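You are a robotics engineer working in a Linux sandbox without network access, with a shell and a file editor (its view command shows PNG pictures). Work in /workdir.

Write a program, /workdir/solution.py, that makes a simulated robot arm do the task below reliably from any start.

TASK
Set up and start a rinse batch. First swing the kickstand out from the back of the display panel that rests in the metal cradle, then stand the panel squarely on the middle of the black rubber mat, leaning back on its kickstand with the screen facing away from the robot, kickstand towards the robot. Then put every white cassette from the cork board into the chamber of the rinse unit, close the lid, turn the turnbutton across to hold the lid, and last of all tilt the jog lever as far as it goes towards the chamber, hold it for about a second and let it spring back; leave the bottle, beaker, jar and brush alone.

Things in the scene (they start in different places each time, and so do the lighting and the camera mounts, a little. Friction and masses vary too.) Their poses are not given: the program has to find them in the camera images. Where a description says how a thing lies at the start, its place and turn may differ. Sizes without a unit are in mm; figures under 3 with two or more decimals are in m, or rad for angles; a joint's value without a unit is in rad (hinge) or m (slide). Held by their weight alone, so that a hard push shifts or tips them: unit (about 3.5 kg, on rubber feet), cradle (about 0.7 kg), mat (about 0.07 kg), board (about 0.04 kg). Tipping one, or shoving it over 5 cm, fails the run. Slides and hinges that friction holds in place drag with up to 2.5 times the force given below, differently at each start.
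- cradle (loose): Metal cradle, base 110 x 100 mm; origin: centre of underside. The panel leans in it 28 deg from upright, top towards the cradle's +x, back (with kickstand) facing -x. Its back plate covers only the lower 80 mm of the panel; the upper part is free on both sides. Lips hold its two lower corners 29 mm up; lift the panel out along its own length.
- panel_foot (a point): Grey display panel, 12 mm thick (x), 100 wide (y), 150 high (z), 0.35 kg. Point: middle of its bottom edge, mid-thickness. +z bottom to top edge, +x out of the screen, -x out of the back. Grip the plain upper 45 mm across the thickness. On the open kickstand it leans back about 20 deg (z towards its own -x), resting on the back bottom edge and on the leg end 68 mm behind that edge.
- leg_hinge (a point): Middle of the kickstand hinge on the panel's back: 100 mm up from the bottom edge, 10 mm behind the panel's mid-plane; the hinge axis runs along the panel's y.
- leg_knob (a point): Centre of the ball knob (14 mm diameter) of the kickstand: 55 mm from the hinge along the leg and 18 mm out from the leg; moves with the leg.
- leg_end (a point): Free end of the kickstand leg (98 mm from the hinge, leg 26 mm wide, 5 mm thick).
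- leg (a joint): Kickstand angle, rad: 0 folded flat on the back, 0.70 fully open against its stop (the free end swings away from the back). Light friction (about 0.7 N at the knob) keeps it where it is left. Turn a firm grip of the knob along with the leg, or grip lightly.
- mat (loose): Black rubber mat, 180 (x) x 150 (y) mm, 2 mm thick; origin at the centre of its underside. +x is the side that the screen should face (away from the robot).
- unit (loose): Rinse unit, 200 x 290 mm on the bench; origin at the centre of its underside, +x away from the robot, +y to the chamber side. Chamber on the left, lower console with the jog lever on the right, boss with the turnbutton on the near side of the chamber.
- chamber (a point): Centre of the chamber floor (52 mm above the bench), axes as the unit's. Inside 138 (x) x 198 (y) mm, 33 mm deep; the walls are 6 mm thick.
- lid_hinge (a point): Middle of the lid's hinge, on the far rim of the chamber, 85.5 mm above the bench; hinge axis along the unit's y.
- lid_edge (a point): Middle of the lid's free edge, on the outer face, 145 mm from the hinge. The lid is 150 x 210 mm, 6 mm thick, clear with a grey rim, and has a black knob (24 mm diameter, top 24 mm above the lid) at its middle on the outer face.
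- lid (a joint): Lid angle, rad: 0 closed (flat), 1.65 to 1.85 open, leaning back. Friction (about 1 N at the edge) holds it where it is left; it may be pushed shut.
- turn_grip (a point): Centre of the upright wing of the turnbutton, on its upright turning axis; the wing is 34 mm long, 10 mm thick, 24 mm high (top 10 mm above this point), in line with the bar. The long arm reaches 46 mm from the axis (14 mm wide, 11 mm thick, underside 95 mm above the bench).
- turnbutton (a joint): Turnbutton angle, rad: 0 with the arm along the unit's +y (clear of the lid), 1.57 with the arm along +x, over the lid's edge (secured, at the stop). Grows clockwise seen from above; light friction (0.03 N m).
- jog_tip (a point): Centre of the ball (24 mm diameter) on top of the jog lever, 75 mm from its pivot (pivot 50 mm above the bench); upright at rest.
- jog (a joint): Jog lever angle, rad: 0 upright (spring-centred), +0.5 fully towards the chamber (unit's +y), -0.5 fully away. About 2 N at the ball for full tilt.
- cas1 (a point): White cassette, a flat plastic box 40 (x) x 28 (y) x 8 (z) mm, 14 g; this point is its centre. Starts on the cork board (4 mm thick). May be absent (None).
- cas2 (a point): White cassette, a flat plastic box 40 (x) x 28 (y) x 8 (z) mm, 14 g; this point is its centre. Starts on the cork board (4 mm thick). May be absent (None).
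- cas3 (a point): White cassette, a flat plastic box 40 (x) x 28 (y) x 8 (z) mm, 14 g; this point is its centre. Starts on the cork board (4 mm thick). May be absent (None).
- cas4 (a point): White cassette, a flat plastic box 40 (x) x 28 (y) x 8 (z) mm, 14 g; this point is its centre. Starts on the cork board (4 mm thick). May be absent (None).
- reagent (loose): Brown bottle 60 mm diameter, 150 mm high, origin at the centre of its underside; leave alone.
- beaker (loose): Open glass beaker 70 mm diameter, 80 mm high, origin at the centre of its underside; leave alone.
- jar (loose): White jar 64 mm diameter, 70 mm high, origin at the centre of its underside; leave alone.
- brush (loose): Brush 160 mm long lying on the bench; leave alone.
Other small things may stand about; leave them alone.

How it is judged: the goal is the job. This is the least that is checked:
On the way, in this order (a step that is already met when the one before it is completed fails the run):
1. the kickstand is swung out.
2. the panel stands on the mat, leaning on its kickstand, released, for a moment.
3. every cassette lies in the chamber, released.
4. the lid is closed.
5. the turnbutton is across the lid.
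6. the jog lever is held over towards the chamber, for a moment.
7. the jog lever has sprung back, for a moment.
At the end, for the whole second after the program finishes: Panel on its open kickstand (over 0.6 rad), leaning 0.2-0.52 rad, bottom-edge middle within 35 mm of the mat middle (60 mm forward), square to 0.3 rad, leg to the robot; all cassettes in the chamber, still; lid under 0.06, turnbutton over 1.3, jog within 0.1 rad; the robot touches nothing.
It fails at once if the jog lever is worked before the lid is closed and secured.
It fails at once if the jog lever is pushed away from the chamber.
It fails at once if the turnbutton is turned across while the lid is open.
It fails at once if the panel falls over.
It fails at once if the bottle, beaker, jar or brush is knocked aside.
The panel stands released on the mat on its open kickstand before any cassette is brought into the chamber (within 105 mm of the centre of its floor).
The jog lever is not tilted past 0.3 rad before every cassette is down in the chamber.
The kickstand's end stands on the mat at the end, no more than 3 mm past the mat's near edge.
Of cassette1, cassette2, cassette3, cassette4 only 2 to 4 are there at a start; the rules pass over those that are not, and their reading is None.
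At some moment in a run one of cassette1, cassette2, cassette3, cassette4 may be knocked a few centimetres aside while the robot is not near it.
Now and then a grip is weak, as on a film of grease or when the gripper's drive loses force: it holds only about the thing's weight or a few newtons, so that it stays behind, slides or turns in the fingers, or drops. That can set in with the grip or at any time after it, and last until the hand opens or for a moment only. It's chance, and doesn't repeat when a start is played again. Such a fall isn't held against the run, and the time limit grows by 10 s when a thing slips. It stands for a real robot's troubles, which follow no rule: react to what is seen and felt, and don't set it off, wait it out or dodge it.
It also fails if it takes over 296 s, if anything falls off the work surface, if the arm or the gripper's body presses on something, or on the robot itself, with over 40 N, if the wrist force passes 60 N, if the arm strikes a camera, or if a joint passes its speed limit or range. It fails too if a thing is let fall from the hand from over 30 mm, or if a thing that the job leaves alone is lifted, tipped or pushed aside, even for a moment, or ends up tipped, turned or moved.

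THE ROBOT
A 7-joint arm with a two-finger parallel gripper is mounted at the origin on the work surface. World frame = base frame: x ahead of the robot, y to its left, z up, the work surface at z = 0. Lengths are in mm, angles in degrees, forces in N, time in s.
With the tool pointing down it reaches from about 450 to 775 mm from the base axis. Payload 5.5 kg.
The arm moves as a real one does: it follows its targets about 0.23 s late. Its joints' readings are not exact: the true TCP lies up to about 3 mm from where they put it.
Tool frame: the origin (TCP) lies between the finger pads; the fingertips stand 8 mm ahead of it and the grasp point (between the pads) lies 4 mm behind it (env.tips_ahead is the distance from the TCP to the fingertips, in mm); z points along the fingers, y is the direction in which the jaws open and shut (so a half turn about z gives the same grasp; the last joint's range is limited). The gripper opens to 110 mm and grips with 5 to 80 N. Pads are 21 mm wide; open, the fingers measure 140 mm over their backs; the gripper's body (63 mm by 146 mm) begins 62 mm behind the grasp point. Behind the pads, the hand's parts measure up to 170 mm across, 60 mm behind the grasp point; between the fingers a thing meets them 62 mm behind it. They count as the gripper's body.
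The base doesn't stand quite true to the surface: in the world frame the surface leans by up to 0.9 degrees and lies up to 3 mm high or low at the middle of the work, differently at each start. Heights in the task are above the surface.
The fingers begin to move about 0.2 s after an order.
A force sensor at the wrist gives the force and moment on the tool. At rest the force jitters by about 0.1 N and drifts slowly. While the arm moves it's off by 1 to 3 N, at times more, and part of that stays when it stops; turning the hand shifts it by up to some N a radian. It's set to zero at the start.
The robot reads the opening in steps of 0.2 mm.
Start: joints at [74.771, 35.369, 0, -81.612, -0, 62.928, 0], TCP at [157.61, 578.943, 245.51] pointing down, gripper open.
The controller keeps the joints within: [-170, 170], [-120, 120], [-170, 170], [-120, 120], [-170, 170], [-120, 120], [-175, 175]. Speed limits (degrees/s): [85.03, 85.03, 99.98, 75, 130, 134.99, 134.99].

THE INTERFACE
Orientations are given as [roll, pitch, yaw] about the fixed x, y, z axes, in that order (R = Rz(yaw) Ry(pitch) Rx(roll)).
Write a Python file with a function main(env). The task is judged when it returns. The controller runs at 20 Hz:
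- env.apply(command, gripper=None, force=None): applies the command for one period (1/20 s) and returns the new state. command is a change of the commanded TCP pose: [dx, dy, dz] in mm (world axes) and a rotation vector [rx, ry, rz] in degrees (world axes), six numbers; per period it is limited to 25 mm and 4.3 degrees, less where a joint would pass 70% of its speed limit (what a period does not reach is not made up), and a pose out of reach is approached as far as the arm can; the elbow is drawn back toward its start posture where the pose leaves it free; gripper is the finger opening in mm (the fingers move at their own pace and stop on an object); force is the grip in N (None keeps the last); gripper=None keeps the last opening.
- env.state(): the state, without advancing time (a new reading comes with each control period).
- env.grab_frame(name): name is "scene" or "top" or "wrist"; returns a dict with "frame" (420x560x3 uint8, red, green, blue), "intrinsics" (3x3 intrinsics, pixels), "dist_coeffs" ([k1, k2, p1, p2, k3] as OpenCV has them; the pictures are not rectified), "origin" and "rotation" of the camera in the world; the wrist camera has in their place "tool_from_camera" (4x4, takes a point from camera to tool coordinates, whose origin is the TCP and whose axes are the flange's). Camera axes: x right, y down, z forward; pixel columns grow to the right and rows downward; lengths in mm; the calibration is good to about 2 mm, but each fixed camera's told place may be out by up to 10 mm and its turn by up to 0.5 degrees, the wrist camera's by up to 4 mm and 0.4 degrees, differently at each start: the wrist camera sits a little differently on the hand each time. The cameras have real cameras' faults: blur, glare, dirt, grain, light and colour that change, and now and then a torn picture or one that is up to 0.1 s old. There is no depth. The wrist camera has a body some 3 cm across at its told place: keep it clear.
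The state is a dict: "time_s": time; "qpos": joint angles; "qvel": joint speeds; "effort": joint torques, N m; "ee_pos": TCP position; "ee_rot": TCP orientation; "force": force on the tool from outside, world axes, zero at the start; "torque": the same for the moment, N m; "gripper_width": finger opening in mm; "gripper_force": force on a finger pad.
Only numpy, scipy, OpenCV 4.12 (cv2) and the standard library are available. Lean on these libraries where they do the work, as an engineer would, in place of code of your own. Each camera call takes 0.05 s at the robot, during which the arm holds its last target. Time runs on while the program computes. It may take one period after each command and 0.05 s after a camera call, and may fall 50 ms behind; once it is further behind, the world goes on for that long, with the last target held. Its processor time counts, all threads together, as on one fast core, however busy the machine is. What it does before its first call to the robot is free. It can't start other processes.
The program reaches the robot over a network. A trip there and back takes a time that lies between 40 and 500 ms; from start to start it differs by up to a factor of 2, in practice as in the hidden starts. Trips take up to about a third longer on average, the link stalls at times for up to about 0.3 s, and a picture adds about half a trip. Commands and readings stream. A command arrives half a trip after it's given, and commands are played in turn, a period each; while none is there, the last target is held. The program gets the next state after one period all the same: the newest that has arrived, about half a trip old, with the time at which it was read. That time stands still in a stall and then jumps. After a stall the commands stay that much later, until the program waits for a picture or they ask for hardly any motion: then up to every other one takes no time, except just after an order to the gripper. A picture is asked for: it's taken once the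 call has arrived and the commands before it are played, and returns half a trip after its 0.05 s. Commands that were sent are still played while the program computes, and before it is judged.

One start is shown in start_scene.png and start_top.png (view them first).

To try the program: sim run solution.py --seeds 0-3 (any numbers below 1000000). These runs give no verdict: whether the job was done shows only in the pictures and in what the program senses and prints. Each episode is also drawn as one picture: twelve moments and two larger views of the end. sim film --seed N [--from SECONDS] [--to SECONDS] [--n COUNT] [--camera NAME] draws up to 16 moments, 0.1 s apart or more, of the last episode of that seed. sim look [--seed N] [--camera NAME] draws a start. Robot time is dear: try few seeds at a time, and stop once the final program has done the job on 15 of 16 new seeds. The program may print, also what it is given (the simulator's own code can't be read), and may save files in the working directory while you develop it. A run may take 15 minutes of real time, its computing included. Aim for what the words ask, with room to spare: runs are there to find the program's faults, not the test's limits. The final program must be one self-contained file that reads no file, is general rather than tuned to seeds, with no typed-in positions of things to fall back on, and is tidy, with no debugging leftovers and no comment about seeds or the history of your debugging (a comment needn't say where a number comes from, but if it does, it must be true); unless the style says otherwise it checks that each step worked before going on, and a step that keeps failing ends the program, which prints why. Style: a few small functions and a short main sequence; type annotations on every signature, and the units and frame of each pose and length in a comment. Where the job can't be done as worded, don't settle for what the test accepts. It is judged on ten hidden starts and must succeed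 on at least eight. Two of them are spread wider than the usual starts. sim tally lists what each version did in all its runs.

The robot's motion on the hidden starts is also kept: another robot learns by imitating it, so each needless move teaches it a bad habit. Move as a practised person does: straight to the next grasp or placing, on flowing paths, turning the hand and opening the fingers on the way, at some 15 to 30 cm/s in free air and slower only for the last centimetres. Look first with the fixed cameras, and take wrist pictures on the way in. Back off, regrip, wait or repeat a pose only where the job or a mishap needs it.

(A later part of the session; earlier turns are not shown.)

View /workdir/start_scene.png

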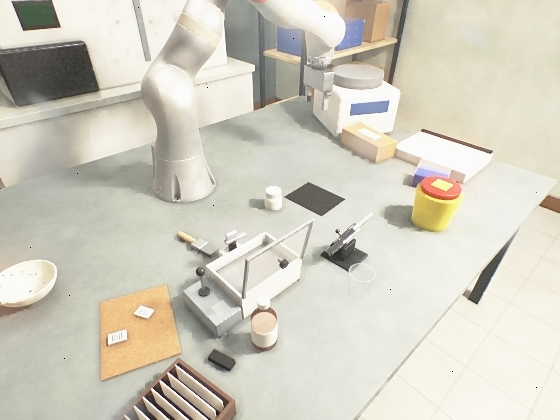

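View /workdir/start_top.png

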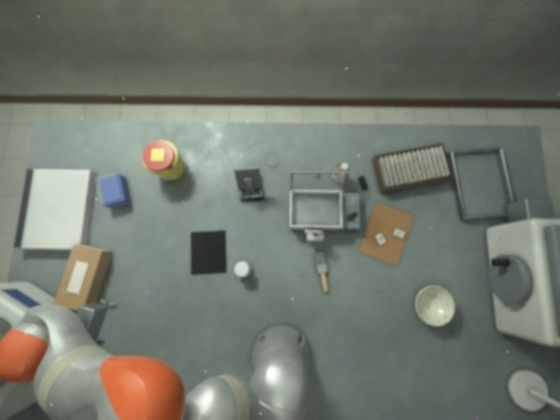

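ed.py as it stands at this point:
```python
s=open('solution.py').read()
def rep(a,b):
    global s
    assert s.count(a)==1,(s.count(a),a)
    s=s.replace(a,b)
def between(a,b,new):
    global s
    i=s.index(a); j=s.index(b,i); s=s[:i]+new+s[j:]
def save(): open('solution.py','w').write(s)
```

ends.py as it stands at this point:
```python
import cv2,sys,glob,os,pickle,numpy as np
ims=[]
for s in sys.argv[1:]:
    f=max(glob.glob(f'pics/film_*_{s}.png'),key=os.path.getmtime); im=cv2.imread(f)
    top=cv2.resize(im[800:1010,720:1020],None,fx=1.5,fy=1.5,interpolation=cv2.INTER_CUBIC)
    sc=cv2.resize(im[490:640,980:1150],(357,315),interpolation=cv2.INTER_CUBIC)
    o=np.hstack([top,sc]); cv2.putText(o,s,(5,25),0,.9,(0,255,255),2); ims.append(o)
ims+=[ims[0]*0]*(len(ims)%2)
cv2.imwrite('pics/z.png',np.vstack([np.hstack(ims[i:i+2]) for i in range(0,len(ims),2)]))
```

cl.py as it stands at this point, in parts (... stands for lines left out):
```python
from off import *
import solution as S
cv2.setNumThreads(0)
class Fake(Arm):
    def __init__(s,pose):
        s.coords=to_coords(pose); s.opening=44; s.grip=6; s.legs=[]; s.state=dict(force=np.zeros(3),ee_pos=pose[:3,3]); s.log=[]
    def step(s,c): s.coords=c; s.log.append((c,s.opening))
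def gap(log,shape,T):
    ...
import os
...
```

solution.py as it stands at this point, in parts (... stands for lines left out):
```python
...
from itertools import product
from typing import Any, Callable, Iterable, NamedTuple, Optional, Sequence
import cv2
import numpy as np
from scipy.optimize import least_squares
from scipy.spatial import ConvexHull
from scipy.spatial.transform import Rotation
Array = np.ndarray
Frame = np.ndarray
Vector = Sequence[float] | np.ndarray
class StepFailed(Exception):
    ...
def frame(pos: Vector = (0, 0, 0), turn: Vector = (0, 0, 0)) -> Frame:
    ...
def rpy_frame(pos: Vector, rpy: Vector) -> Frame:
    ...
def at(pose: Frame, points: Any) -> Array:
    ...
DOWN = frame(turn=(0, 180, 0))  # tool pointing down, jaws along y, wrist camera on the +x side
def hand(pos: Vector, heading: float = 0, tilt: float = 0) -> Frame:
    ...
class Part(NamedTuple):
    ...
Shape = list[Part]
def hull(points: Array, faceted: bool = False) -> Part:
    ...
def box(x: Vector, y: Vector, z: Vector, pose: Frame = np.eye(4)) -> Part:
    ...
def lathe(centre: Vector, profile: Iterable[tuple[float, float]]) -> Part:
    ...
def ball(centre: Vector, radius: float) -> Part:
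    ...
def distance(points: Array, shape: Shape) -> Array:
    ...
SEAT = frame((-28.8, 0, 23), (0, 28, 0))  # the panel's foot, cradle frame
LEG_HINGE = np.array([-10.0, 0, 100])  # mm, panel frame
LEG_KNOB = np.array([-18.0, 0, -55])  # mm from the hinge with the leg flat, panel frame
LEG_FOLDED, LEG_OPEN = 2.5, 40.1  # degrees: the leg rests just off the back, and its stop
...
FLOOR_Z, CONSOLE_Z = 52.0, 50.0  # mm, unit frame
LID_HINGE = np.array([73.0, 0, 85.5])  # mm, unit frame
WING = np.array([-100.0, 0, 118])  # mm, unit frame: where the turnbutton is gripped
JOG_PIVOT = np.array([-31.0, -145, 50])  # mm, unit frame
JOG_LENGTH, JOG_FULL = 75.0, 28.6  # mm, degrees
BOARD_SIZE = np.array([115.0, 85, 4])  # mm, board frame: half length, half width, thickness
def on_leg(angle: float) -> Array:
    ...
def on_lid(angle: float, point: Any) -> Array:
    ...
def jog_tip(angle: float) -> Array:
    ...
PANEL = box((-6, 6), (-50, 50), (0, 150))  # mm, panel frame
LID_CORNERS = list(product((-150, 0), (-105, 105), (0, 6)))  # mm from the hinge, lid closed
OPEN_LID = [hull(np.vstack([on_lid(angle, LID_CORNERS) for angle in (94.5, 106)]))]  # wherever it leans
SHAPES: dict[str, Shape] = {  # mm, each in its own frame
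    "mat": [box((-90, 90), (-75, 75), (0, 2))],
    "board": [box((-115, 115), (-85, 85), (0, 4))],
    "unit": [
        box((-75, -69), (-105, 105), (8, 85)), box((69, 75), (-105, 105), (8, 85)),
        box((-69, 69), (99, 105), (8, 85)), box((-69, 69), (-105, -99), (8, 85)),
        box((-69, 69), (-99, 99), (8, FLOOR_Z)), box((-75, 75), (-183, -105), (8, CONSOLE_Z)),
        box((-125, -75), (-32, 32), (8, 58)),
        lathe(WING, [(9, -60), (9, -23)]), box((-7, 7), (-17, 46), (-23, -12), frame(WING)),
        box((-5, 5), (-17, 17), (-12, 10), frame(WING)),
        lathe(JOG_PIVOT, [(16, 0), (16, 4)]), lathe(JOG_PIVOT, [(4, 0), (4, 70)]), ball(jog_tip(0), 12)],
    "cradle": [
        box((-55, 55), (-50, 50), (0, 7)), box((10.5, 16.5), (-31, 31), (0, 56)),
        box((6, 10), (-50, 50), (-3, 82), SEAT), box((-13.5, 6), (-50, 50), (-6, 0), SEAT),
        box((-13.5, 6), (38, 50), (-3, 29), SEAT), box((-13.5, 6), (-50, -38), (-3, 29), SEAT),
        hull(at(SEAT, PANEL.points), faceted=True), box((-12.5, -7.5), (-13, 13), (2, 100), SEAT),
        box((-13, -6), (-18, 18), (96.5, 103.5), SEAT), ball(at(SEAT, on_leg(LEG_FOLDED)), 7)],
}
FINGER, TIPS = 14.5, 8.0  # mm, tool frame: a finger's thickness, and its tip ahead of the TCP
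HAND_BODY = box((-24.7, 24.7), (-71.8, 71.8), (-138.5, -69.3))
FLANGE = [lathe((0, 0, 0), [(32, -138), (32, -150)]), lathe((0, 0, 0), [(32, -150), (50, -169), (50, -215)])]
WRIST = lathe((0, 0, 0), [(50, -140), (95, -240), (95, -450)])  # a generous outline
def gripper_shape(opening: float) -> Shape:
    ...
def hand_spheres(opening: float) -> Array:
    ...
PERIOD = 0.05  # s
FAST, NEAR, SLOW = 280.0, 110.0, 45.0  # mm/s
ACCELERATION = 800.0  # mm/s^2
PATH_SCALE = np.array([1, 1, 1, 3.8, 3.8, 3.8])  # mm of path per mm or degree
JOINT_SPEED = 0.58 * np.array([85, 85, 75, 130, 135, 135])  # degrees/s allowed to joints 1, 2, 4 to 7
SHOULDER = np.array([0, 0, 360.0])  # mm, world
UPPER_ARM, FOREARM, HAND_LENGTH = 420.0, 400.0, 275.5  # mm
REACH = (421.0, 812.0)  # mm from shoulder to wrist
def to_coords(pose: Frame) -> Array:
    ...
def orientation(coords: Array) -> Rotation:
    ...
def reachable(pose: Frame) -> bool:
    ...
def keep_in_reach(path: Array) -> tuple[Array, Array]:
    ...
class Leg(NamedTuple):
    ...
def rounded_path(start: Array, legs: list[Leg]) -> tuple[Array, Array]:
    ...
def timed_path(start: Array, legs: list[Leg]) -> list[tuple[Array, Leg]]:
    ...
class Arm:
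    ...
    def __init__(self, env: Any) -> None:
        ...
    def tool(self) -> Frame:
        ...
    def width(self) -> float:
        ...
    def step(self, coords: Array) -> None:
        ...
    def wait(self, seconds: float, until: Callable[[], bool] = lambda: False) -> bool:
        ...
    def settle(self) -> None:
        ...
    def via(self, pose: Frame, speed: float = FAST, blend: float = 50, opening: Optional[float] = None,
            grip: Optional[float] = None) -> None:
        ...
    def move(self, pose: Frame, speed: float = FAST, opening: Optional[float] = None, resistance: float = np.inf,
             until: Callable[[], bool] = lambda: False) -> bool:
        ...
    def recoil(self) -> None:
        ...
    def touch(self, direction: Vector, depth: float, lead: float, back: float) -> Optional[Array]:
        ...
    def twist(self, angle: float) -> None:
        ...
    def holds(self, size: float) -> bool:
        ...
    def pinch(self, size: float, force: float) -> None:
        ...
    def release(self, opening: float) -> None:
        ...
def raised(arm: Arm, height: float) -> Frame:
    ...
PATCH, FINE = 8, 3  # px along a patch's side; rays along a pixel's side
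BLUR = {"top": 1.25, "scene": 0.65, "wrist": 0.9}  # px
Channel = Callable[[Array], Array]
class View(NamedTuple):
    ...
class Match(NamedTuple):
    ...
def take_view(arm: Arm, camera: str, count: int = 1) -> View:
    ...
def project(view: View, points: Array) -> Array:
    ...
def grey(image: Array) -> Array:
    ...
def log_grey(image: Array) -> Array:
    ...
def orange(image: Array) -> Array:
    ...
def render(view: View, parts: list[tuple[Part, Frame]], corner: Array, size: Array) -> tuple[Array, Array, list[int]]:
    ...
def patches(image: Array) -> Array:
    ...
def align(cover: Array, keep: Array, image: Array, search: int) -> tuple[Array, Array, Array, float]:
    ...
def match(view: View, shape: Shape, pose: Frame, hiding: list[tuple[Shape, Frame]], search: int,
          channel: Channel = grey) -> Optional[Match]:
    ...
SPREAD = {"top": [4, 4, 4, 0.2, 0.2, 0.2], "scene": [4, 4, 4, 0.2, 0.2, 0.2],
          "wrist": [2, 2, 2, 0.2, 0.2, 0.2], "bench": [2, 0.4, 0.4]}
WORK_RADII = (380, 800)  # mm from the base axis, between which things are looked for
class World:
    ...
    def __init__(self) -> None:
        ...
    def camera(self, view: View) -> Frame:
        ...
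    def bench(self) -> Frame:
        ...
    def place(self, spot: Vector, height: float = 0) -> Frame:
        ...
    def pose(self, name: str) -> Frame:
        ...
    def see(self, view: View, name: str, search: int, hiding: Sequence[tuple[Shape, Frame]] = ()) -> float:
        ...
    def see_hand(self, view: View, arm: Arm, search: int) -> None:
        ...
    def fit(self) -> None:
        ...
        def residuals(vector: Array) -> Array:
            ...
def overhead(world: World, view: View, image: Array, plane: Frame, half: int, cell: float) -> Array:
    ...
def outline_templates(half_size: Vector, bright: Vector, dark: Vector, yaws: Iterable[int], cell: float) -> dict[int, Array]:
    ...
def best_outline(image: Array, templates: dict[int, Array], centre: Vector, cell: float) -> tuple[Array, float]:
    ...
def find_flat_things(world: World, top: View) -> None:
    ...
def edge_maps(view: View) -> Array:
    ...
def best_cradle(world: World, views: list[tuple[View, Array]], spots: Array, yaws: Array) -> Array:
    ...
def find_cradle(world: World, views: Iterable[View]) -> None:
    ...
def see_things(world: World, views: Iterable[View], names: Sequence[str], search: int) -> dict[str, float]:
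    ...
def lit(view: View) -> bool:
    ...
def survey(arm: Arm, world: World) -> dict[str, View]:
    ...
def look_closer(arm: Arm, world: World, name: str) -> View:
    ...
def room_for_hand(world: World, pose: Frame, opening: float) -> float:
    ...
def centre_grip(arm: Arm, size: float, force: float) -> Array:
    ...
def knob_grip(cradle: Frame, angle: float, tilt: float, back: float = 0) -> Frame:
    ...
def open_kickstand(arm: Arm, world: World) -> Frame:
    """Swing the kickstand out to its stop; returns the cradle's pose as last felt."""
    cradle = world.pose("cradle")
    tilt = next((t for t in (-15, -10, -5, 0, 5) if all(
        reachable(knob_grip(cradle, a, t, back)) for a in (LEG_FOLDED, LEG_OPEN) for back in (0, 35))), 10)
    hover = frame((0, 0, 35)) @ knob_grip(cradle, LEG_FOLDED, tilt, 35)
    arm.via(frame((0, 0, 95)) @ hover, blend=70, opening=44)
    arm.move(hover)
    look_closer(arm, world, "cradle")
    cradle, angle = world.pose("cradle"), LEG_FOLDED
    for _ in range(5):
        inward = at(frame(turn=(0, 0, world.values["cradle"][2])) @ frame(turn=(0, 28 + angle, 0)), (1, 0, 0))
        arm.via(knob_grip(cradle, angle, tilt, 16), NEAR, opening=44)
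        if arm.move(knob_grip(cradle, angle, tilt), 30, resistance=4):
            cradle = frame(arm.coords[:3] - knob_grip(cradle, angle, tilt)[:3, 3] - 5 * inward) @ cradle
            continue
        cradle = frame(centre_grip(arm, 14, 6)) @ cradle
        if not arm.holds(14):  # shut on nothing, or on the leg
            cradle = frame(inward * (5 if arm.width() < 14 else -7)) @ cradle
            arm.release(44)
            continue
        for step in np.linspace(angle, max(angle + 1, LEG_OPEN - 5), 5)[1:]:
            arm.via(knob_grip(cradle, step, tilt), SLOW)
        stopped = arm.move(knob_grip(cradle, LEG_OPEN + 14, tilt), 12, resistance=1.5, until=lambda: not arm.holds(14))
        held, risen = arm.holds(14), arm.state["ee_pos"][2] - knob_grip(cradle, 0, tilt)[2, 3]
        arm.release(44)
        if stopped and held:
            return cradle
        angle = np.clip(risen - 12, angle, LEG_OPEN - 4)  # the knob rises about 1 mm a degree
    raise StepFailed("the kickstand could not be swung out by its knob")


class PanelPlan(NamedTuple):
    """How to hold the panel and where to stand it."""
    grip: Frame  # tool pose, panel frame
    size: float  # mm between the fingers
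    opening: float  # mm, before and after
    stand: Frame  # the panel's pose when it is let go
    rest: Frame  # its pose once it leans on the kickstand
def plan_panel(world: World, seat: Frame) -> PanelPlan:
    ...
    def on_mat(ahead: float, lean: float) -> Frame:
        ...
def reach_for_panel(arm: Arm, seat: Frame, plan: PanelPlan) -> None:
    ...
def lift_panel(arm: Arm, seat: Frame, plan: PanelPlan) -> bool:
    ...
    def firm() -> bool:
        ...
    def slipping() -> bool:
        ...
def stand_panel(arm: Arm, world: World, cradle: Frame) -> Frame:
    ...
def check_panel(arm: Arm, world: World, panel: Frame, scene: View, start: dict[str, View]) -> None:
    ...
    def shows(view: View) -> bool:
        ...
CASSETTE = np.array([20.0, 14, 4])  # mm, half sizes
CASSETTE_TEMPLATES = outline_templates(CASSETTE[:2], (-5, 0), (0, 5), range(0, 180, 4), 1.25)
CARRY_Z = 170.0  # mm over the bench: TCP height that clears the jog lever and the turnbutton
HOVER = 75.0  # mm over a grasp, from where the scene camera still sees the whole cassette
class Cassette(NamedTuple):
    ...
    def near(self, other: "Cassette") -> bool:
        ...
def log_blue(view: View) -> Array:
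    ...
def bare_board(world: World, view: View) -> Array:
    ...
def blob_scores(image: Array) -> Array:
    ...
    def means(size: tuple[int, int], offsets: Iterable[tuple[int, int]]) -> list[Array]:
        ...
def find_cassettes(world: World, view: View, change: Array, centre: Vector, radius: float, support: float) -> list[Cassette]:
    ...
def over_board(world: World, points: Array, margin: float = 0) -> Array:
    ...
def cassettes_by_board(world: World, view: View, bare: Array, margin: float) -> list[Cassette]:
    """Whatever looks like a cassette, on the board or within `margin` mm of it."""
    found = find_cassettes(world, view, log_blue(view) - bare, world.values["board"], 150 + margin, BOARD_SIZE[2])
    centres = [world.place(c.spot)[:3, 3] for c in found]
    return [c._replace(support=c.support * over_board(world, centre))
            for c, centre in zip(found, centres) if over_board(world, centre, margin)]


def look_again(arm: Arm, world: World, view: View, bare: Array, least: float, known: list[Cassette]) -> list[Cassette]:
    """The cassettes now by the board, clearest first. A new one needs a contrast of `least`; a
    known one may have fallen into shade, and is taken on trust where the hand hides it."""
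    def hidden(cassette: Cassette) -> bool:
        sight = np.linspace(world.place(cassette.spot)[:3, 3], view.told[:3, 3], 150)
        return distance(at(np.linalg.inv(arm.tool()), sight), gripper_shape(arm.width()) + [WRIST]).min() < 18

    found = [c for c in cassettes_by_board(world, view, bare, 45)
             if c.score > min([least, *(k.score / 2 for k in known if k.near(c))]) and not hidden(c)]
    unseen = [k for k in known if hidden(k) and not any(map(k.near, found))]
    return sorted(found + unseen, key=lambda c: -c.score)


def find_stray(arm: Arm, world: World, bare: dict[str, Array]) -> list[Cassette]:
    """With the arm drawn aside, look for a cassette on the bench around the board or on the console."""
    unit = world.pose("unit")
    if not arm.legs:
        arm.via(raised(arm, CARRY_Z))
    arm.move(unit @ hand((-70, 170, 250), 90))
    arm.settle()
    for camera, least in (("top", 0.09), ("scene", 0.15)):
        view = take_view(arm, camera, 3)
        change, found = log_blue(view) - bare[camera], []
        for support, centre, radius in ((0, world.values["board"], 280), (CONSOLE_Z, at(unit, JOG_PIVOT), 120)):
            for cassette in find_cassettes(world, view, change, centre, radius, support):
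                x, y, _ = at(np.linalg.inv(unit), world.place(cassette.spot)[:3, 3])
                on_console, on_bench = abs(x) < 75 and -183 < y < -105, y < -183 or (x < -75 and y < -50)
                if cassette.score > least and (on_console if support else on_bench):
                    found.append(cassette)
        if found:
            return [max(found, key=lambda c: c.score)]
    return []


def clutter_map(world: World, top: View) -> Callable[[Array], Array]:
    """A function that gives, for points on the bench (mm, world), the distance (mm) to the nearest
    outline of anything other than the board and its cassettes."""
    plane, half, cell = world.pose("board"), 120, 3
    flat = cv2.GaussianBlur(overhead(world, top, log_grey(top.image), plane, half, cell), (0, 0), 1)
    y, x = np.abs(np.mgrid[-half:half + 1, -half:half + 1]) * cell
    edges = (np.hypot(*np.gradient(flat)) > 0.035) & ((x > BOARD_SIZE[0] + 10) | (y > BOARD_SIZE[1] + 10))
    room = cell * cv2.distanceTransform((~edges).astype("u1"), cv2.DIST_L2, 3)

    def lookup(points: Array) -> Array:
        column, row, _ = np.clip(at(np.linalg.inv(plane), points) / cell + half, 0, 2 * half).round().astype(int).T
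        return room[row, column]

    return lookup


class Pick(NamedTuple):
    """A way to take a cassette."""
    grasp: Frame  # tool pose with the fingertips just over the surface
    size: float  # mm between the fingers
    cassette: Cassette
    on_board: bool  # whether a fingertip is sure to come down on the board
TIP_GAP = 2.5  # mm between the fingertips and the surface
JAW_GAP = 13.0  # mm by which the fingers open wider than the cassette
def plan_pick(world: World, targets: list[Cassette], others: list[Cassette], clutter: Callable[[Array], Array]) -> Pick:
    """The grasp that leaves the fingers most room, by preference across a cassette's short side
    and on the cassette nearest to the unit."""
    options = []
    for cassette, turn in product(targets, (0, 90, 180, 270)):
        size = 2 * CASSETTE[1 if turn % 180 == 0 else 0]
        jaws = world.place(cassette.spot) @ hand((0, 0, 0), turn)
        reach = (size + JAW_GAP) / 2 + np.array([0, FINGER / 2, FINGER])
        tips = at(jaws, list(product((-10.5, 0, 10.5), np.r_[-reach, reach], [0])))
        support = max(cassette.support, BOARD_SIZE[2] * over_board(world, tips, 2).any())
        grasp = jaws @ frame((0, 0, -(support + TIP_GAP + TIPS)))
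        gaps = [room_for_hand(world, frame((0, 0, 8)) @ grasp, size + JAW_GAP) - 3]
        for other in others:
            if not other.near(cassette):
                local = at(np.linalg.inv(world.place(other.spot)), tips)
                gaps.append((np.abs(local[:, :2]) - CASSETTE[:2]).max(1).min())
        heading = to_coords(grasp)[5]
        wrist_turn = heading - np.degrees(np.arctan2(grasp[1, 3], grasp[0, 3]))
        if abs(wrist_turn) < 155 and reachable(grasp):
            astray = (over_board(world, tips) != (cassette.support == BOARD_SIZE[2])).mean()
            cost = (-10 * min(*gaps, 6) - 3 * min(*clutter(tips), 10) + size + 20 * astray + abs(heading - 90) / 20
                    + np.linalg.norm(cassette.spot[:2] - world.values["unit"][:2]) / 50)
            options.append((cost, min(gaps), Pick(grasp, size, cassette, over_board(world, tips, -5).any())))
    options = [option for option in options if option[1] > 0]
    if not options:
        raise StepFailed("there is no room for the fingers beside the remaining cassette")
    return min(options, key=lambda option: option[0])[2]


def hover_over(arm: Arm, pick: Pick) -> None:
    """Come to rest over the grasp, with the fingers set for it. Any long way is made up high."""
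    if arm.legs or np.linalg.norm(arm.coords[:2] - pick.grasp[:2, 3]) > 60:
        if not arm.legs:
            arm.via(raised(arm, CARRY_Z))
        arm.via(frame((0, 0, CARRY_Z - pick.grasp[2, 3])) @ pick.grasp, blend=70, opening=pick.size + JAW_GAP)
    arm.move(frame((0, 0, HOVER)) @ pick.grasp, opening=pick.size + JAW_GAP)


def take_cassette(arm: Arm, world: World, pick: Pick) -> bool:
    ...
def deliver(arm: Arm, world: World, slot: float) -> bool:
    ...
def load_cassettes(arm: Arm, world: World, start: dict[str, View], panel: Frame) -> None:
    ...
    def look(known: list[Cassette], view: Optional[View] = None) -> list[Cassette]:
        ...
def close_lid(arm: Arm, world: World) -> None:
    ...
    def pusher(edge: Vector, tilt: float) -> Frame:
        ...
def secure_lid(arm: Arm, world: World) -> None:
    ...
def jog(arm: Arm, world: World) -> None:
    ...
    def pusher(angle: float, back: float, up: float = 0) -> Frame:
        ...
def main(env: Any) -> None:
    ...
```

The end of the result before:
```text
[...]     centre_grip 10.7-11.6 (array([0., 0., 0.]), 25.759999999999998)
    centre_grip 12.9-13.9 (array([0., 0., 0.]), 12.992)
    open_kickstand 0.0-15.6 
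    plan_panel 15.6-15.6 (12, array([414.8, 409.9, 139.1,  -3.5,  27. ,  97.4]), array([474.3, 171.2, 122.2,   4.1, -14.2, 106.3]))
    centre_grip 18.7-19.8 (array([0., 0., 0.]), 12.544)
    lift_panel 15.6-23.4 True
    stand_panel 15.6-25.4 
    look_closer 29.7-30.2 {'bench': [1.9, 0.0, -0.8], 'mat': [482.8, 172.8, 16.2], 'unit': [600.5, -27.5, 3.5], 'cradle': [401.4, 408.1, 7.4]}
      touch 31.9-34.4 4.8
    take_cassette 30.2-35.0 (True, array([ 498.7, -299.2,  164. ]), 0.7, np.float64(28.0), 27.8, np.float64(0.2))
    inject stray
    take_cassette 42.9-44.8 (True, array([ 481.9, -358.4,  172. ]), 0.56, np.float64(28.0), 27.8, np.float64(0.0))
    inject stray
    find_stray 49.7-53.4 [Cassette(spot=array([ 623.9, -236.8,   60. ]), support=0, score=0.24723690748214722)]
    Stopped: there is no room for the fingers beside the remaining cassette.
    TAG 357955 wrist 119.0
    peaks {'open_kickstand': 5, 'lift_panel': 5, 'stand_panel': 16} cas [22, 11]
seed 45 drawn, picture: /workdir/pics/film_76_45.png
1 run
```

```bash
cd /workdir && sim film --seed 45 --from 37 --to 54 --n 8 --camera top
```

```text
picture: /workdir/pics/part_4_45.png
```

View /workdir/pics/part_4_45.png

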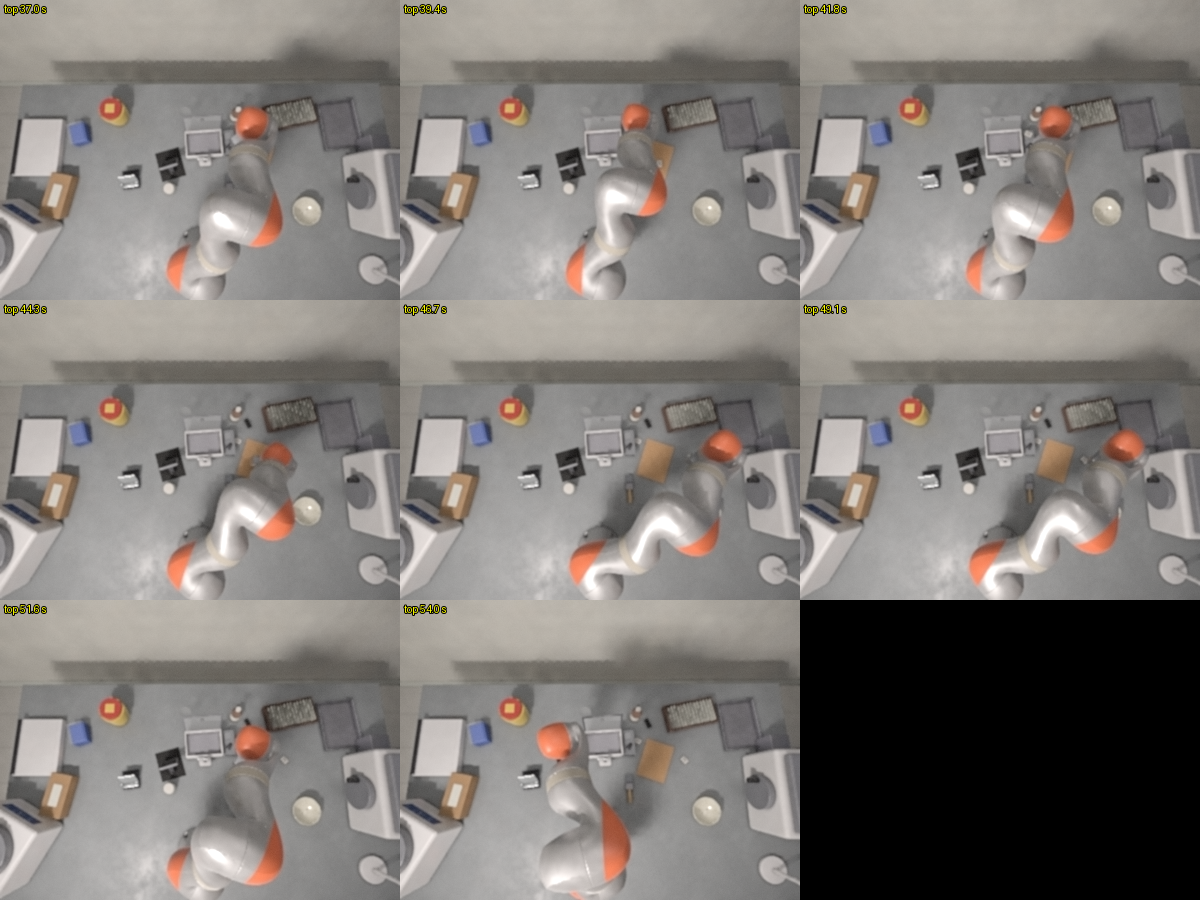

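```bash
cd /workdir && cat > e6.py <<'E'
from ed import *
rep('''    size: float  # mm between the fingers
    cassette: Cassette
''','''    size: float  # mm between the fingers
    opening: float  # mm on the way down
    cassette: Cassette
''')
rep('''by preference across a cassette's short side
    and on the cassette nearest to the unit."""''','''by preference square across a cassette's short
    side and on the cassette nearest to the unit. A skewed grasp turns the cassette as it closes."""''')
rep('''    for cassette, turn in product(targets, (0, 90, 180, 270)):''','''    for cassette, turn, skew in product(targets, (0, 90, 180, 270), (0, -20, 20)):''')
rep('''        jaws = world.place(cassette.spot) @ hand((0, 0, 0), turn)
        reach = (size + JAW_GAP) / 2''','''        opening = size + JAW_GAP + 0.4 * abs(skew)
        jaws = world.place(cassette.spot) @ hand((0, 0, 0), turn + skew)
        reach = opening / 2''')
rep('@ grasp, size + JAW_GAP) - 3]','@ grasp, opening) - 3]')
rep('''            cost = (-10 * min(*gaps, 6) - 3 * min(*clutter(tips), 10) + size + 20 * astray + abs(heading - 90) / 20
                    + np.linalg.norm(cassette.spot[:2] - world.values["unit"][:2]) / 50)
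            options.append((cost, min(gaps), Pick(grasp, size, cassette, over_board(world, tips, -5).any())))
    options = [option for option in options if option[1] > 0]
''','''            cost = (-10 * min(*gaps, 6) - 3 * min(*clutter(tips), 10) + size + 3 * abs(skew) + 20 * astray
                    + abs(heading - 90) / 20 + np.linalg.norm(cassette.spot[:2] - world.values["unit"][:2]) / 50)
            options.append((cost, Pick(grasp, size, opening, cassette, over_board(world, tips, -5).any())))
''')
rep("if abs(wrist_turn) < 155 and reachable(grasp):","if min(gaps) > 0 and abs(wrist_turn) < 155 and reachable(grasp):")
rep("option[0])[2]","option[0])[1]")
s_=__import__('ed'); s_.s=s_.s.replace('pick.size + JAW_GAP','pick.opening')
rep('''    arm.grip = force
        while''' if False else '''    cradle, angle = world.pose("cradle"), LEG_FOLDED
    for _ in range(5):
        inward = at(frame(turn=(0, 0, world.values["cradle"][2])) @ frame(turn=(0, 28 + angle, 0)), (1, 0, 0))
        arm.via(knob_grip(cradle, angle, tilt, 16), NEAR, opening=44)
        if arm.move(knob_grip(cradle, angle, tilt), 30, resistance=4):
            cradle = frame(arm.coords[:3] - knob_grip(cradle, angle, tilt)[:3, 3] - 5 * inward) @ cradle
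            continue
        cradle = frame(centre_grip(arm, 14, 6)) @ cradle
        if not arm.holds(14):  # shut on nothing, or on the leg
            cradle = frame(inward * (5 if arm.width() < 14 else -7)) @ cradle
''','''    cradle, angle = world.pose("cradle"), LEG_FOLDED  # a degree of `angle` is about 1 mm at the knob
    for _ in range(6):
        arm.via(knob_grip(cradle, angle, tilt, 16), NEAR, opening=44)
        if arm.move(knob_grip(cradle, angle, tilt), 30, resistance=4):
            angle += np.linalg.norm(arm.coords[:3] - knob_grip(cradle, angle, tilt)[:3, 3]) + 5
            continue
        cradle = frame(centre_grip(arm, 14, 6)) @ cradle
        if not arm.holds(14):  # shut on nothing, or on the leg
            angle += -5 if arm.width() < 14 else 7
''')
rep("angle = np.clip(risen - 12, angle, LEG_OPEN - 4)  # the knob rises about 1 mm a degree","angle = min(max(risen - 8, angle), LEG_OPEN - 4)")
save()
E
python3 e6.py; sed -n '/^def open_kickstand/,/^class PanelPlan/p' solution.py; bash goi.sh 45
```

```text
def open_kickstand(arm: Arm, world: World) -> Frame:
    """Swing the kickstand out to its stop; returns the cradle's pose as last felt."""
    cradle = world.pose("cradle")
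    tilt = next((t for t in (-15, -10, -5, 0, 5) if all(
        reachable(knob_grip(cradle, a, t, back)) for a in (LEG_FOLDED, LEG_OPEN) for back in (0, 35))), 10)
    hover = frame((0, 0, 35)) @ knob_grip(cradle, LEG_FOLDED, tilt, 35)
    arm.via(frame((0, 0, 95)) @ hover, blend=70, opening=44)
    arm.move(hover)
    look_closer(arm, world, "cradle")
    cradle, angle = world.pose("cradle"), LEG_FOLDED  # a degree of `angle` is about 1 mm at the knob
    for _ in range(6):
        arm.via(knob_grip(cradle, angle, tilt, 16), NEAR, opening=44)
        if arm.move(knob_grip(cradle, angle, tilt), 30, resistance=4):
            angle += np.linalg.norm(arm.coords[:3] - knob_grip(cradle, angle, tilt)[:3, 3]) + 5
            continue
        cradle = frame(centre_grip(arm, 14, 6)) @ cradle
        if not arm.holds(14):  # shut on nothing, or on the leg
            angle += -5 if arm.width() < 14 else 7
            arm.release(44)
            continue
        for step in np.linspace(angle, max(angle + 1, LEG_OPEN - 5), 5)[1:]:
            arm.via(knob_grip(cradle, step, tilt), SLOW)
        stopped = arm.move(knob_grip(cradle, LEG_OPEN + 14, tilt), 12, resistance=1.5, until=lambda: not arm.holds(14))
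        held, risen = arm.holds(14), arm.state["ee_pos"][2] - knob_grip(cradle, 0, tilt)[2, 3]
        arm.release(44)
        if stopped and held:
            return cradle
        angle = min(max(risen - 8, angle), LEG_OPEN - 4)
    raise StepFailed("the kickstand could not be swung out by its knob")


class PanelPlan(NamedTuple):
seed 45: ran (100.95 s, 2.38 s of it while the program computed)
  peaks (forces smoothed over 0.04 s; joint_speed as a share of its limit): {'wrist_N': 19.32, 'joint_speed': 0.58}
    survey 0.0-0.0 {'bench': [0.5, -0.2, 0.2], 'mat': [479.9, 174.3, 16.5], 'unit': [596.7, -25.7, 3.8], 'cradle': [396.7, 408.9, 8.4]}
    look_closer 3.8-4.3 {'bench': [1.1, 0.1, -0.7], 'mat': [483.1, 173.6, 16.3], 'unit': [600.7, -26.0, 3.7], 'cradle': [401.3, 408.2, 7.4]}
    centre_grip 6.1-6.9 (array([0., 0., 0.]), 13.216000000000001)
    inject knob
    centre_grip 8.3-9.3 (array([0., 0., 0.]), 25.984)
    centre_grip 10.6-11.6 (array([0., 0., 0.]), 13.216000000000001)
    open_kickstand 0.0-13.7 
    plan_panel 13.7-13.7 (12, array([426.6, 411.4, 131.7,  -3.5,  27. ,  97.4]), array([474.2, 171.2, 122.3,   4. , -14.2, 106.3]))
    centre_grip 16.8-17.9 (array([0., 0., 0.]), 12.768)
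    lift_panel 13.7-21.6 True
    stand_panel 13.7-23.9 
    look_closer 28.1-28.6 {'bench': [1.8, 0.0, -0.8], 'mat': [482.8, 172.8, 16.2], 'unit': [600.5, -27.5, 3.5], 'cradle': [401.4, 408.0, 7.4]}
      touch 30.4-32.8 4.6
    take_cassette 28.6-33.4 (True, array([ 499.5, -299.9,  164. ]), 0.56, np.float64(28.0), 27.8, np.float64(0.4))
    inject stray
    take_cassette 41.3-43.2 (True, array([ 482.4, -359.4,  172. ]), 0.52, np.float64(28.0), 27.8, np.float64(0.0))
    inject stray
    find_stray 48.1-51.8 [Cassette(spot=array([ 623.9, -238.5,   60. ]), support=0, score=0.24596121907234192)]
      touch 55.6-58.8 6.6
    take_cassette 54.6-59.4 (True, array([ 623.9, -238.5,   60. ]), 0.25, np.float64(28.0), 31.6, np.float64(-1.6))
    deliver 59.4-62.2 True
    find_stray 62.2-64.2 [Cassette(spot=array([ 505.1, -513.4,   48. ]), support=0, score=0.20275729894638062)]
      touch 68.9-72.7 4.6
    take_cassette 68.0-73.5 (True, array([ 505.1, -513.4,   48. ]), 0.2, np.float64(28.0), 28.7, np.float64(0.4))
    deliver 73.5-77.2 True
      touch 81.1-83.5 4.1
    close_lid 77.2-83.5 {'bench': [2.0, 0.0, -0.8], 'mat': [482.8, 172.7, 16.2], 'unit': [600.5, -27.6, 3.5], 'cradle': [401.4, 408.0, 7.4]}
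    inject wing
    secure_lid 83.5-92.5 
      touch 94.8-96.5 4.5
    jog 92.5-99.4 
    The rinse batch is started.
    TAG 357955 wrist 119.0
    peaks {'open_kickstand': 5, 'lift_panel': 21, 'stand_panel': 21, 'close_lid': 19, 'secure_lid': 19, 'jog': 14} cas [19, 11, 13, 4, 19, 4]
seed 45 drawn, picture: /workdir/pics/film_77_45.png
1 run
```

```bash
cd /workdir && python3 ends.py 45; python3 - <<'E'
import ast,re
src=open('solution.py').read(); t=ast.parse(src)
print(len(src.splitlines()),'lines')
for i,l in enumerate(src.splitlines(),1):
    if len(l)>120: print(i,len(l),l)
for n in ast.walk(t):
    if isinstance(n,ast.FunctionDef):
        if n.returns is None or any(a.annotation is None and a.arg!='self' for a in n.args.args): print('unannotated',n.name)
        if n.end_lineno-n.lineno>32: print('long',n.name,n.end_lineno-n.lineno)
names={n.id for n in ast.walk(t) if isinstance(n,ast.Name) and isinstance(n.ctx,ast.Store)}|{n.name for n in ast.walk(t) if isinstance(n,(ast.FunctionDef,ast.ClassDef))}|{a.name for n in ast.walk(t) if isinstance(n,(ast.Import,ast.ImportFrom)) for a in n.names}
print([n for n in names if len(re.findall(r'\b'+n+r'\b',src))<2])
E
sed -n '/^def plan_pick/,/^# ---.*the lid/p' solution.py
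```

View /workdir/pics/z.png

```text
1258 lines
479 123     drawn, down, right = (np.take_along_axis(patches(c)[keep], main, 2) for c in (cover, *np.gradient(cover, axis=(0, 1))))
496 121     moves = np.linalg.solve(information + 0.02 * np.eye(2), np.concatenate([pull, normal[..., 2:]], 2)[:, :2] / variance)
620 125 def outline_templates(half_size: Vector, bright: Vector, dark: Vector, yaws: Iterable[int], cell: float) -> dict[int, Array]:
680 127             u, v, w = origins + np.moveaxis(at(frame(turn=(0, 0, yaw)), samples) @ lens[:, :3].T, 2, 0).astype("f4")[..., None]
963 125 def find_cassettes(world: World, view: View, change: Array, centre: Vector, radius: float, support: float) -> list[Cassette]:
long load_cassettes 49
['numpy']
def plan_pick(world: World, targets: list[Cassette], others: list[Cassette], clutter: Callable[[Array], Array]) -> Pick:
    """The grasp that leaves the fingers most room, by preference square across a cassette's short
    side and on the cassette nearest to the unit. A skewed grasp turns the cassette as it closes."""
    options = []
    for cassette, turn, skew in product(targets, (0, 90, 180, 270), (0, -20, 20)):
        size = 2 * CASSETTE[1 if turn % 180 == 0 else 0]
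        opening = size + JAW_GAP + 0.4 * abs(skew)
        jaws = world.place(cassette.spot) @ hand((0, 0, 0), turn + skew)
        reach = opening / 2 + np.array([0, FINGER / 2, FINGER])
        tips = at(jaws, list(product((-10.5, 0, 10.5), np.r_[-reach, reach], [0])))
        support = max(cassette.support, BOARD_SIZE[2] * over_board(world, tips, 2).any())
        grasp = jaws @ frame((0, 0, -(support + TIP_GAP + TIPS)))
        gaps = [room_for_hand(world, frame((0, 0, 8)) @ grasp, opening) - 3]
        for other in others:
            if not other.near(cassette):
                local = at(np.linalg.inv(world.place(other.spot)), tips)
                gaps.append((np.abs(local[:, :2]) - CASSETTE[:2]).max(1).min())
        heading = to_coords(grasp)[5]
        wrist_turn = heading - np.degrees(np.arctan2(grasp[1, 3], grasp[0, 3]))
        if min(gaps) > 0 and abs(wrist_turn) < 155 and reachable(grasp):
            astray = (over_board(world, tips) != (cassette.support == BOARD_SIZE[2])).mean()
            cost = (-10 * min(*gaps, 6) - 3 * min(*clutter(tips), 10) + size + 3 * abs(skew) + 20 * astray
                    + abs(heading - 90) / 20 + np.linalg.norm(cassette.spot[:2] - world.values["unit"][:2]) / 50)
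            options.append((cost, Pick(grasp, size, opening, cassette, over_board(world, tips, -5).any())))
    if not options:
        raise StepFailed("there is no room for the fingers beside the remaining cassette")
    return min(options, key=lambda option: option[0])[1]


def hover_over(arm: Arm, pick: Pick) -> None:
    """Come to rest over the grasp, with the fingers set for it. Any long way is made up high."""
    if arm.legs or np.linalg.norm(arm.coords[:2] - pick.grasp[:2, 3]) > 60:
        if not arm.legs:
            arm.via(raised(arm, CARRY_Z))
        arm.via(frame((0, 0, CARRY_Z - pick.grasp[2, 3])) @ pick.grasp, blend=70, opening=pick.opening)
    arm.move(frame((0, 0, HOVER)) @ pick.grasp, opening=pick.opening)


def take_cassette(arm: Arm, world: World, pick: Pick) -> bool:
    """Go down and close on the cassette. A surface that has not been touched yet is felt for."""
    feel = not world.touches or pick.cassette.support != BOARD_SIZE[2]
    arm.via(frame((0, 0, 20)) @ pick.grasp, 170, blend=10, opening=pick.opening)
    if arm.move(frame((0, 0, 2.5 * feel)) @ pick.grasp, SLOW, resistance=6):
        return False
    contact = arm.touch((0, 0, -1), 14, 1, TIP_GAP) if feel else None
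    if feel and contact is None:
        raise StepFailed("the surface under the cassette was not where it was seen")
    arm.pinch(pick.size, 12)
    held = 25 < arm.width() < 43
    if held and feel and pick.on_board:
        world.touches.append(contact - (0, 0, TIPS + BOARD_SIZE[2]))
        world.fit()
    return held


def deliver(arm: Arm, world: World, slot: float) -> bool:
    """Carry the cassette to `slot` (mm along the unit's y) and let it go, just high enough to clear
    one that has strayed there. False if it is lost before it is down between the walls."""
    unit, size = world.pose("unit"), arm.width()
    drop = unit @ hand((-15, slot, FLOOR_Z + 10 + TIP_GAP + TIPS), 90)
    arm.via(raised(arm, CARRY_Z), blend=60)
    arm.via(unit @ hand((-25, slot, CARRY_Z), 90), blend=55)
    arm.via(frame((0, 0, 16)) @ drop, 180)
    stopped = arm.move(drop, 70, resistance=6, until=lambda: arm.width() < 22)
    if stopped and np.linalg.norm(arm.state["ee_pos"] - drop[:3, 3]) > 45:
        return False
    arm.release(size + 10)
    arm.via(raised(arm, CARRY_Z), blend=45)
    return True


def load_cassettes(arm: Arm, world: World, start: dict[str, View], panel: Frame) -> None:
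    """Put every cassette from the board into the chamber. The first look from over the board also
    shows whether the panel has stayed at the pose `panel`."""
    bare = {camera: bare_board(world, view) for camera, view in start.items()}
    seen = cassettes_by_board(world, start["scene"], bare["scene"], 0)
    clutter = clutter_map(world, start["top"])
    least = max((c.score for c in seen), default=0) / 2
    slots = list(np.linspace(66, -66, min(sum(c.score > least for c in seen), 4)))
    if not slots:
        raise StepFailed("no cassette was found on the board")

    def look(known: list[Cassette], view: Optional[View] = None) -> list[Cassette]:
        return look_again(arm, world, view or take_view(arm, "scene"), bare["scene"], least, known)[:len(slots)]

    lying, misses, first = look([]), 0, True
    fell_by_chamber = 0  # cassettes lost so near the chamber that they may lie anywhere in it
    x, y, _ = at(np.linalg.inv(world.pose("unit")), arm.state["ee_pos"])
    arm.via(world.pose("unit") @ hand((min(x, -50), min(y, 260), 215), 90), blend=120)
    while slots:
        if misses > 7:
            raise StepFailed("the cassettes keep being missed or dropped")
        stray = not lying
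        lying = lying or find_stray(arm, world, bare)
        if not lying:
            if len(slots) > fell_by_chamber:
                raise StepFailed("a cassette has gone missing")
            return
        pick = plan_pick(world, lying, lying, clutter)
        hover_over(arm, pick)
        view = look_closer(arm, world, "board") if first else None
        if first:
            check_panel(arm, world, panel, view, start)
            first = False
        if not stray:
            lying = look(lying, view)
            still_there = list(filter(pick.cassette.near, lying))
            if not still_there:
                misses += 1
                continue
            pick = plan_pick(world, still_there, lying, clutter)
        if take_cassette(arm, world, pick) and deliver(arm, world, slots[0]):
            slots.pop(0)
            lying = [c for c in lying if not c.near(pick.cassette)]
        else:
            misses += 1
            fell_by_chamber += np.linalg.norm(arm.state["ee_pos"][:2] - world.values["unit"][:2]) < 170
            arm.release(pick.opening)
            arm.move(raised(arm, pick.grasp[2, 3] + HOVER))
            arm.settle()
        lying = look([] if stray else lying) if slots else []


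# ---------------------------------------------------------------- the lid, turnbutton and jog lever
```

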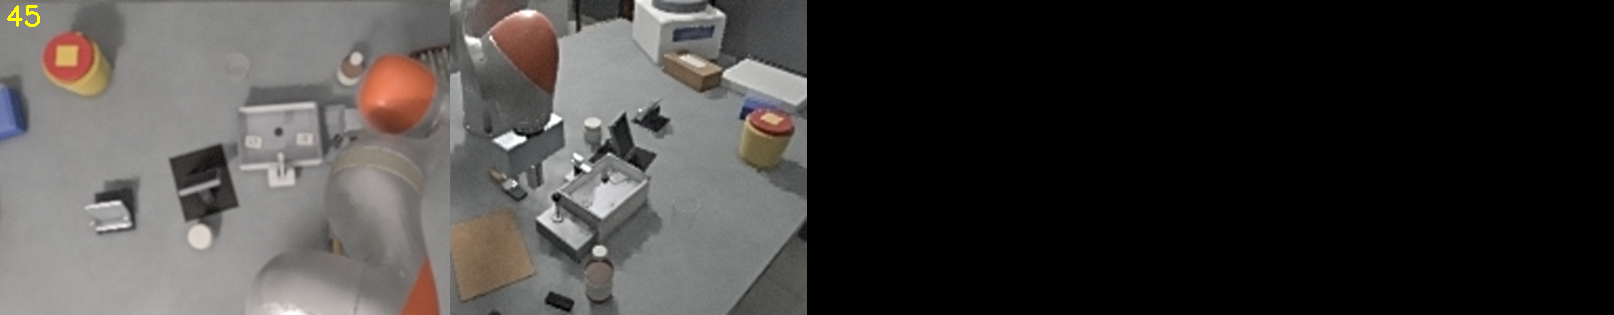

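```bash
cd /workdir && cp solution.py keep_v77.py && cat > e7.py <<'E'
from ed import *
between('def look_again','def find_stray','')
rep('''def hover_over(arm''','''class Batch:
    """Keeps track of the cassettes that are still to be loaded."""

    def __init__(self, world: World, start: dict[str, View]) -> None:
        self.bare = {camera: bare_board(world, view) for camera, view in start.items()}
        self.clutter = clutter_map(world, start["top"])
        seen = cassettes_by_board(world, start["scene"], self.bare["scene"], 0)
        if not seen:
            raise StepFailed("no cassette was found on the board")
        self.least = seen[0].score / 2  # the contrast that a cassette needs to count
        self.left = min(sum(c.score > self.least for c in seen), 4)
        self.lying: list[Cassette] = []  # on or by the board, clearest first

    def look(self, arm: Arm, world: World, view: View) -> None:
        """Update from a scene view. A known cassette may have fallen into shade, and is taken on
        trust where the hand hides it."""
        def hidden(cassette: Cassette) -> bool:
            sight = np.linspace(world.place(cassette.spot)[:3, 3], view.told[:3, 3], 150)
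            return distance(at(np.linalg.inv(arm.tool()), sight), gripper_shape(arm.width()) + [WRIST]).min() < 18

        found = [c for c in cassettes_by_board(world, view, self.bare["scene"], 45)
                 if c.score > min([self.least, *(k.score / 2 for k in self.lying if k.near(c))]) and not hidden(c)]
        unseen = [k for k in self.lying if hidden(k) and not any(map(k.near, found))]
        self.lying = sorted(found + unseen, key=lambda c: -c.score)[:self.left]

    def remove(self, cassette: Cassette) -> None:
        """Note that this one is in the chamber."""
        self.lying = [c for c in self.lying if not c.near(cassette)]
        self.left -= 1


def hover_over(arm''')
rep('''def take_cassette(''','''def next_pick(arm: Arm, world: World, batch: Batch, scene: Callable[[], View]) -> Optional[Pick]:
    """Go to the next cassette and make sure, in a view from `scene`, that it has not been knocked
    aside meanwhile. None if there is no cassette to be seen."""
    for _ in range(5):
        targets = batch.lying or find_stray(arm, world, batch.bare)
        if not targets:
            return None
        pick = plan_pick(world, targets, targets, batch.clutter)
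        hover_over(arm, pick)
        if not batch.lying:
            return pick
        batch.look(arm, world, scene())
        still_there = list(filter(pick.cassette.near, batch.lying))
        if still_there:
            return plan_pick(world, still_there, batch.lying, batch.clutter)
    raise StepFailed("the cassettes are not where they were seen")


def take_cassette(''')
between('def load_cassettes','# ---------------------------------------------------------------- the lid','''def load_cassettes(arm: Arm, world: World, start: dict[str, View], panel: Frame) -> None:
    """Put every cassette from the board into the chamber. The first look from over the board also
    shows whether the panel has stayed at the pose `panel`."""
    def first_look() -> View:
        view = look_closer(arm, world, "board")
        check_panel(arm, world, panel, view, start)
        return view

    batch = Batch(world, start)
    slots = np.linspace(66, -66, batch.left)  # mm along the unit's y
    fell_by_chamber = 0  # cassettes lost so near the chamber that they may lie anywhere in it
    x, y, _ = at(np.linalg.inv(world.pose("unit")), arm.state["ee_pos"])
    arm.via(world.pose("unit") @ hand((min(x, -50), min(y, 260), 215), 90), blend=120)
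    for attempt in range(batch.left + 7):
        batch.look(arm, world, take_view(arm, "scene"))
        pick = next_pick(arm, world, batch, (lambda: take_view(arm, "scene")) if attempt else first_look)
        if pick is None and batch.left > fell_by_chamber:
            raise StepFailed("a cassette has gone missing")
        if pick and take_cassette(arm, world, pick) and deliver(arm, world, slots[-batch.left]):
            batch.remove(pick.cassette)
        elif pick:
            fell_by_chamber += np.linalg.norm(arm.state["ee_pos"][:2] - world.values["unit"][:2]) < 170
            arm.release(pick.opening)
            arm.move(raised(arm, pick.grasp[2, 3] + HOVER))
            arm.settle()
        if pick is None or not batch.left:
            return
    raise StepFailed("the cassettes keep being missed or dropped")


''')
rep('''    drawn, down, right = (np.take_along_axis(patches(c)[keep], main, 2) for c in (cover, *np.gradient(cover, axis=(0, 1))))''','''    drawn, down, right = (np.take_along_axis(patches(c)[keep], main, 2)
                          for c in (cover, *np.gradient(cover, axis=(0, 1))))''')
rep('''    moves = np.linalg.solve(information + 0.02 * np.eye(2), np.concatenate([pull, normal[..., 2:]], 2)[:, :2] / variance)''','''    pulls = np.concatenate([pull, normal[..., 2:]], 2)[:, :2] / variance
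    moves = np.linalg.solve(information + 0.02 * np.eye(2), pulls)''')
rep('''yaws: Iterable[int], cell: float) -> dict[int, Array]:''','''yaws: Iterable[int],
                      cell: float) -> dict[int, Array]:''')
rep('''            u, v, w = origins + np.moveaxis(at(frame(turn=(0, 0, yaw)), samples) @ lens[:, :3].T, 2, 0).astype("f4")[..., None]''','''            offsets = at(frame(turn=(0, 0, yaw)), samples) @ lens[:, :3].T
            u, v, w = origins + np.moveaxis(offsets, 2, 0).astype("f4")[..., None]''')
rep('''radius: float, support: float) -> list[Cassette]:''','''radius: float,
                   support: float) -> list[Cassette]:''')
rep('''"""Whatever looks like a cassette, on the board''','''"""Whatever looks like a cassette, clearest first, on the board''')
save()
E
python3 e7.py; awk 'length>120' solution.py; python3 -c "import solution"; sim run solution.py --seeds 100-103
```

```text
seed 100: ran (58.25 s, 2.21 s of it while the program computed)
  peaks (forces smoothed over 0.04 s; joint_speed as a share of its limit): {'wrist_N': 21.45, 'joint_speed': 0.58}
  printed:
    The rinse batch is started.
seed 101: ran (62.41 s, 1.98 s of it while the program computed)
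  peaks (forces smoothed over 0.04 s; joint_speed as a share of its limit): {'wrist_N': 21.1, 'joint_speed': 0.57}
  printed:
    The rinse batch is started.
seed 102: ran (68.88 s, 1.19 s of it while the program computed)
  peaks (forces smoothed over 0.04 s; joint_speed as a share of its limit): {'wrist_N': 23.5, 'joint_speed': 0.57}
  printed:
    The rinse batch is started.
seed 103: ran (97.83 s, 4.86 s of it while the program computed)
  peaks (forces smoothed over 0.04 s; joint_speed as a share of its limit): {'wrist_N': 18.01, 'joint_speed': 0.58}
  printed:
    Stopped: the cassettes keep being missed or dropped.
seed 100 drawn, picture: /workdir/pics/film_81_100.png
seed 101 drawn, picture: /workdir/pics/film_81_101.png
seed 102 drawn, picture: /workdir/pics/film_81_102.png
seed 103 drawn, picture: /workdir/pics/film_81_103.png
4 run
```

View /workdir/pics/film_81_103.png

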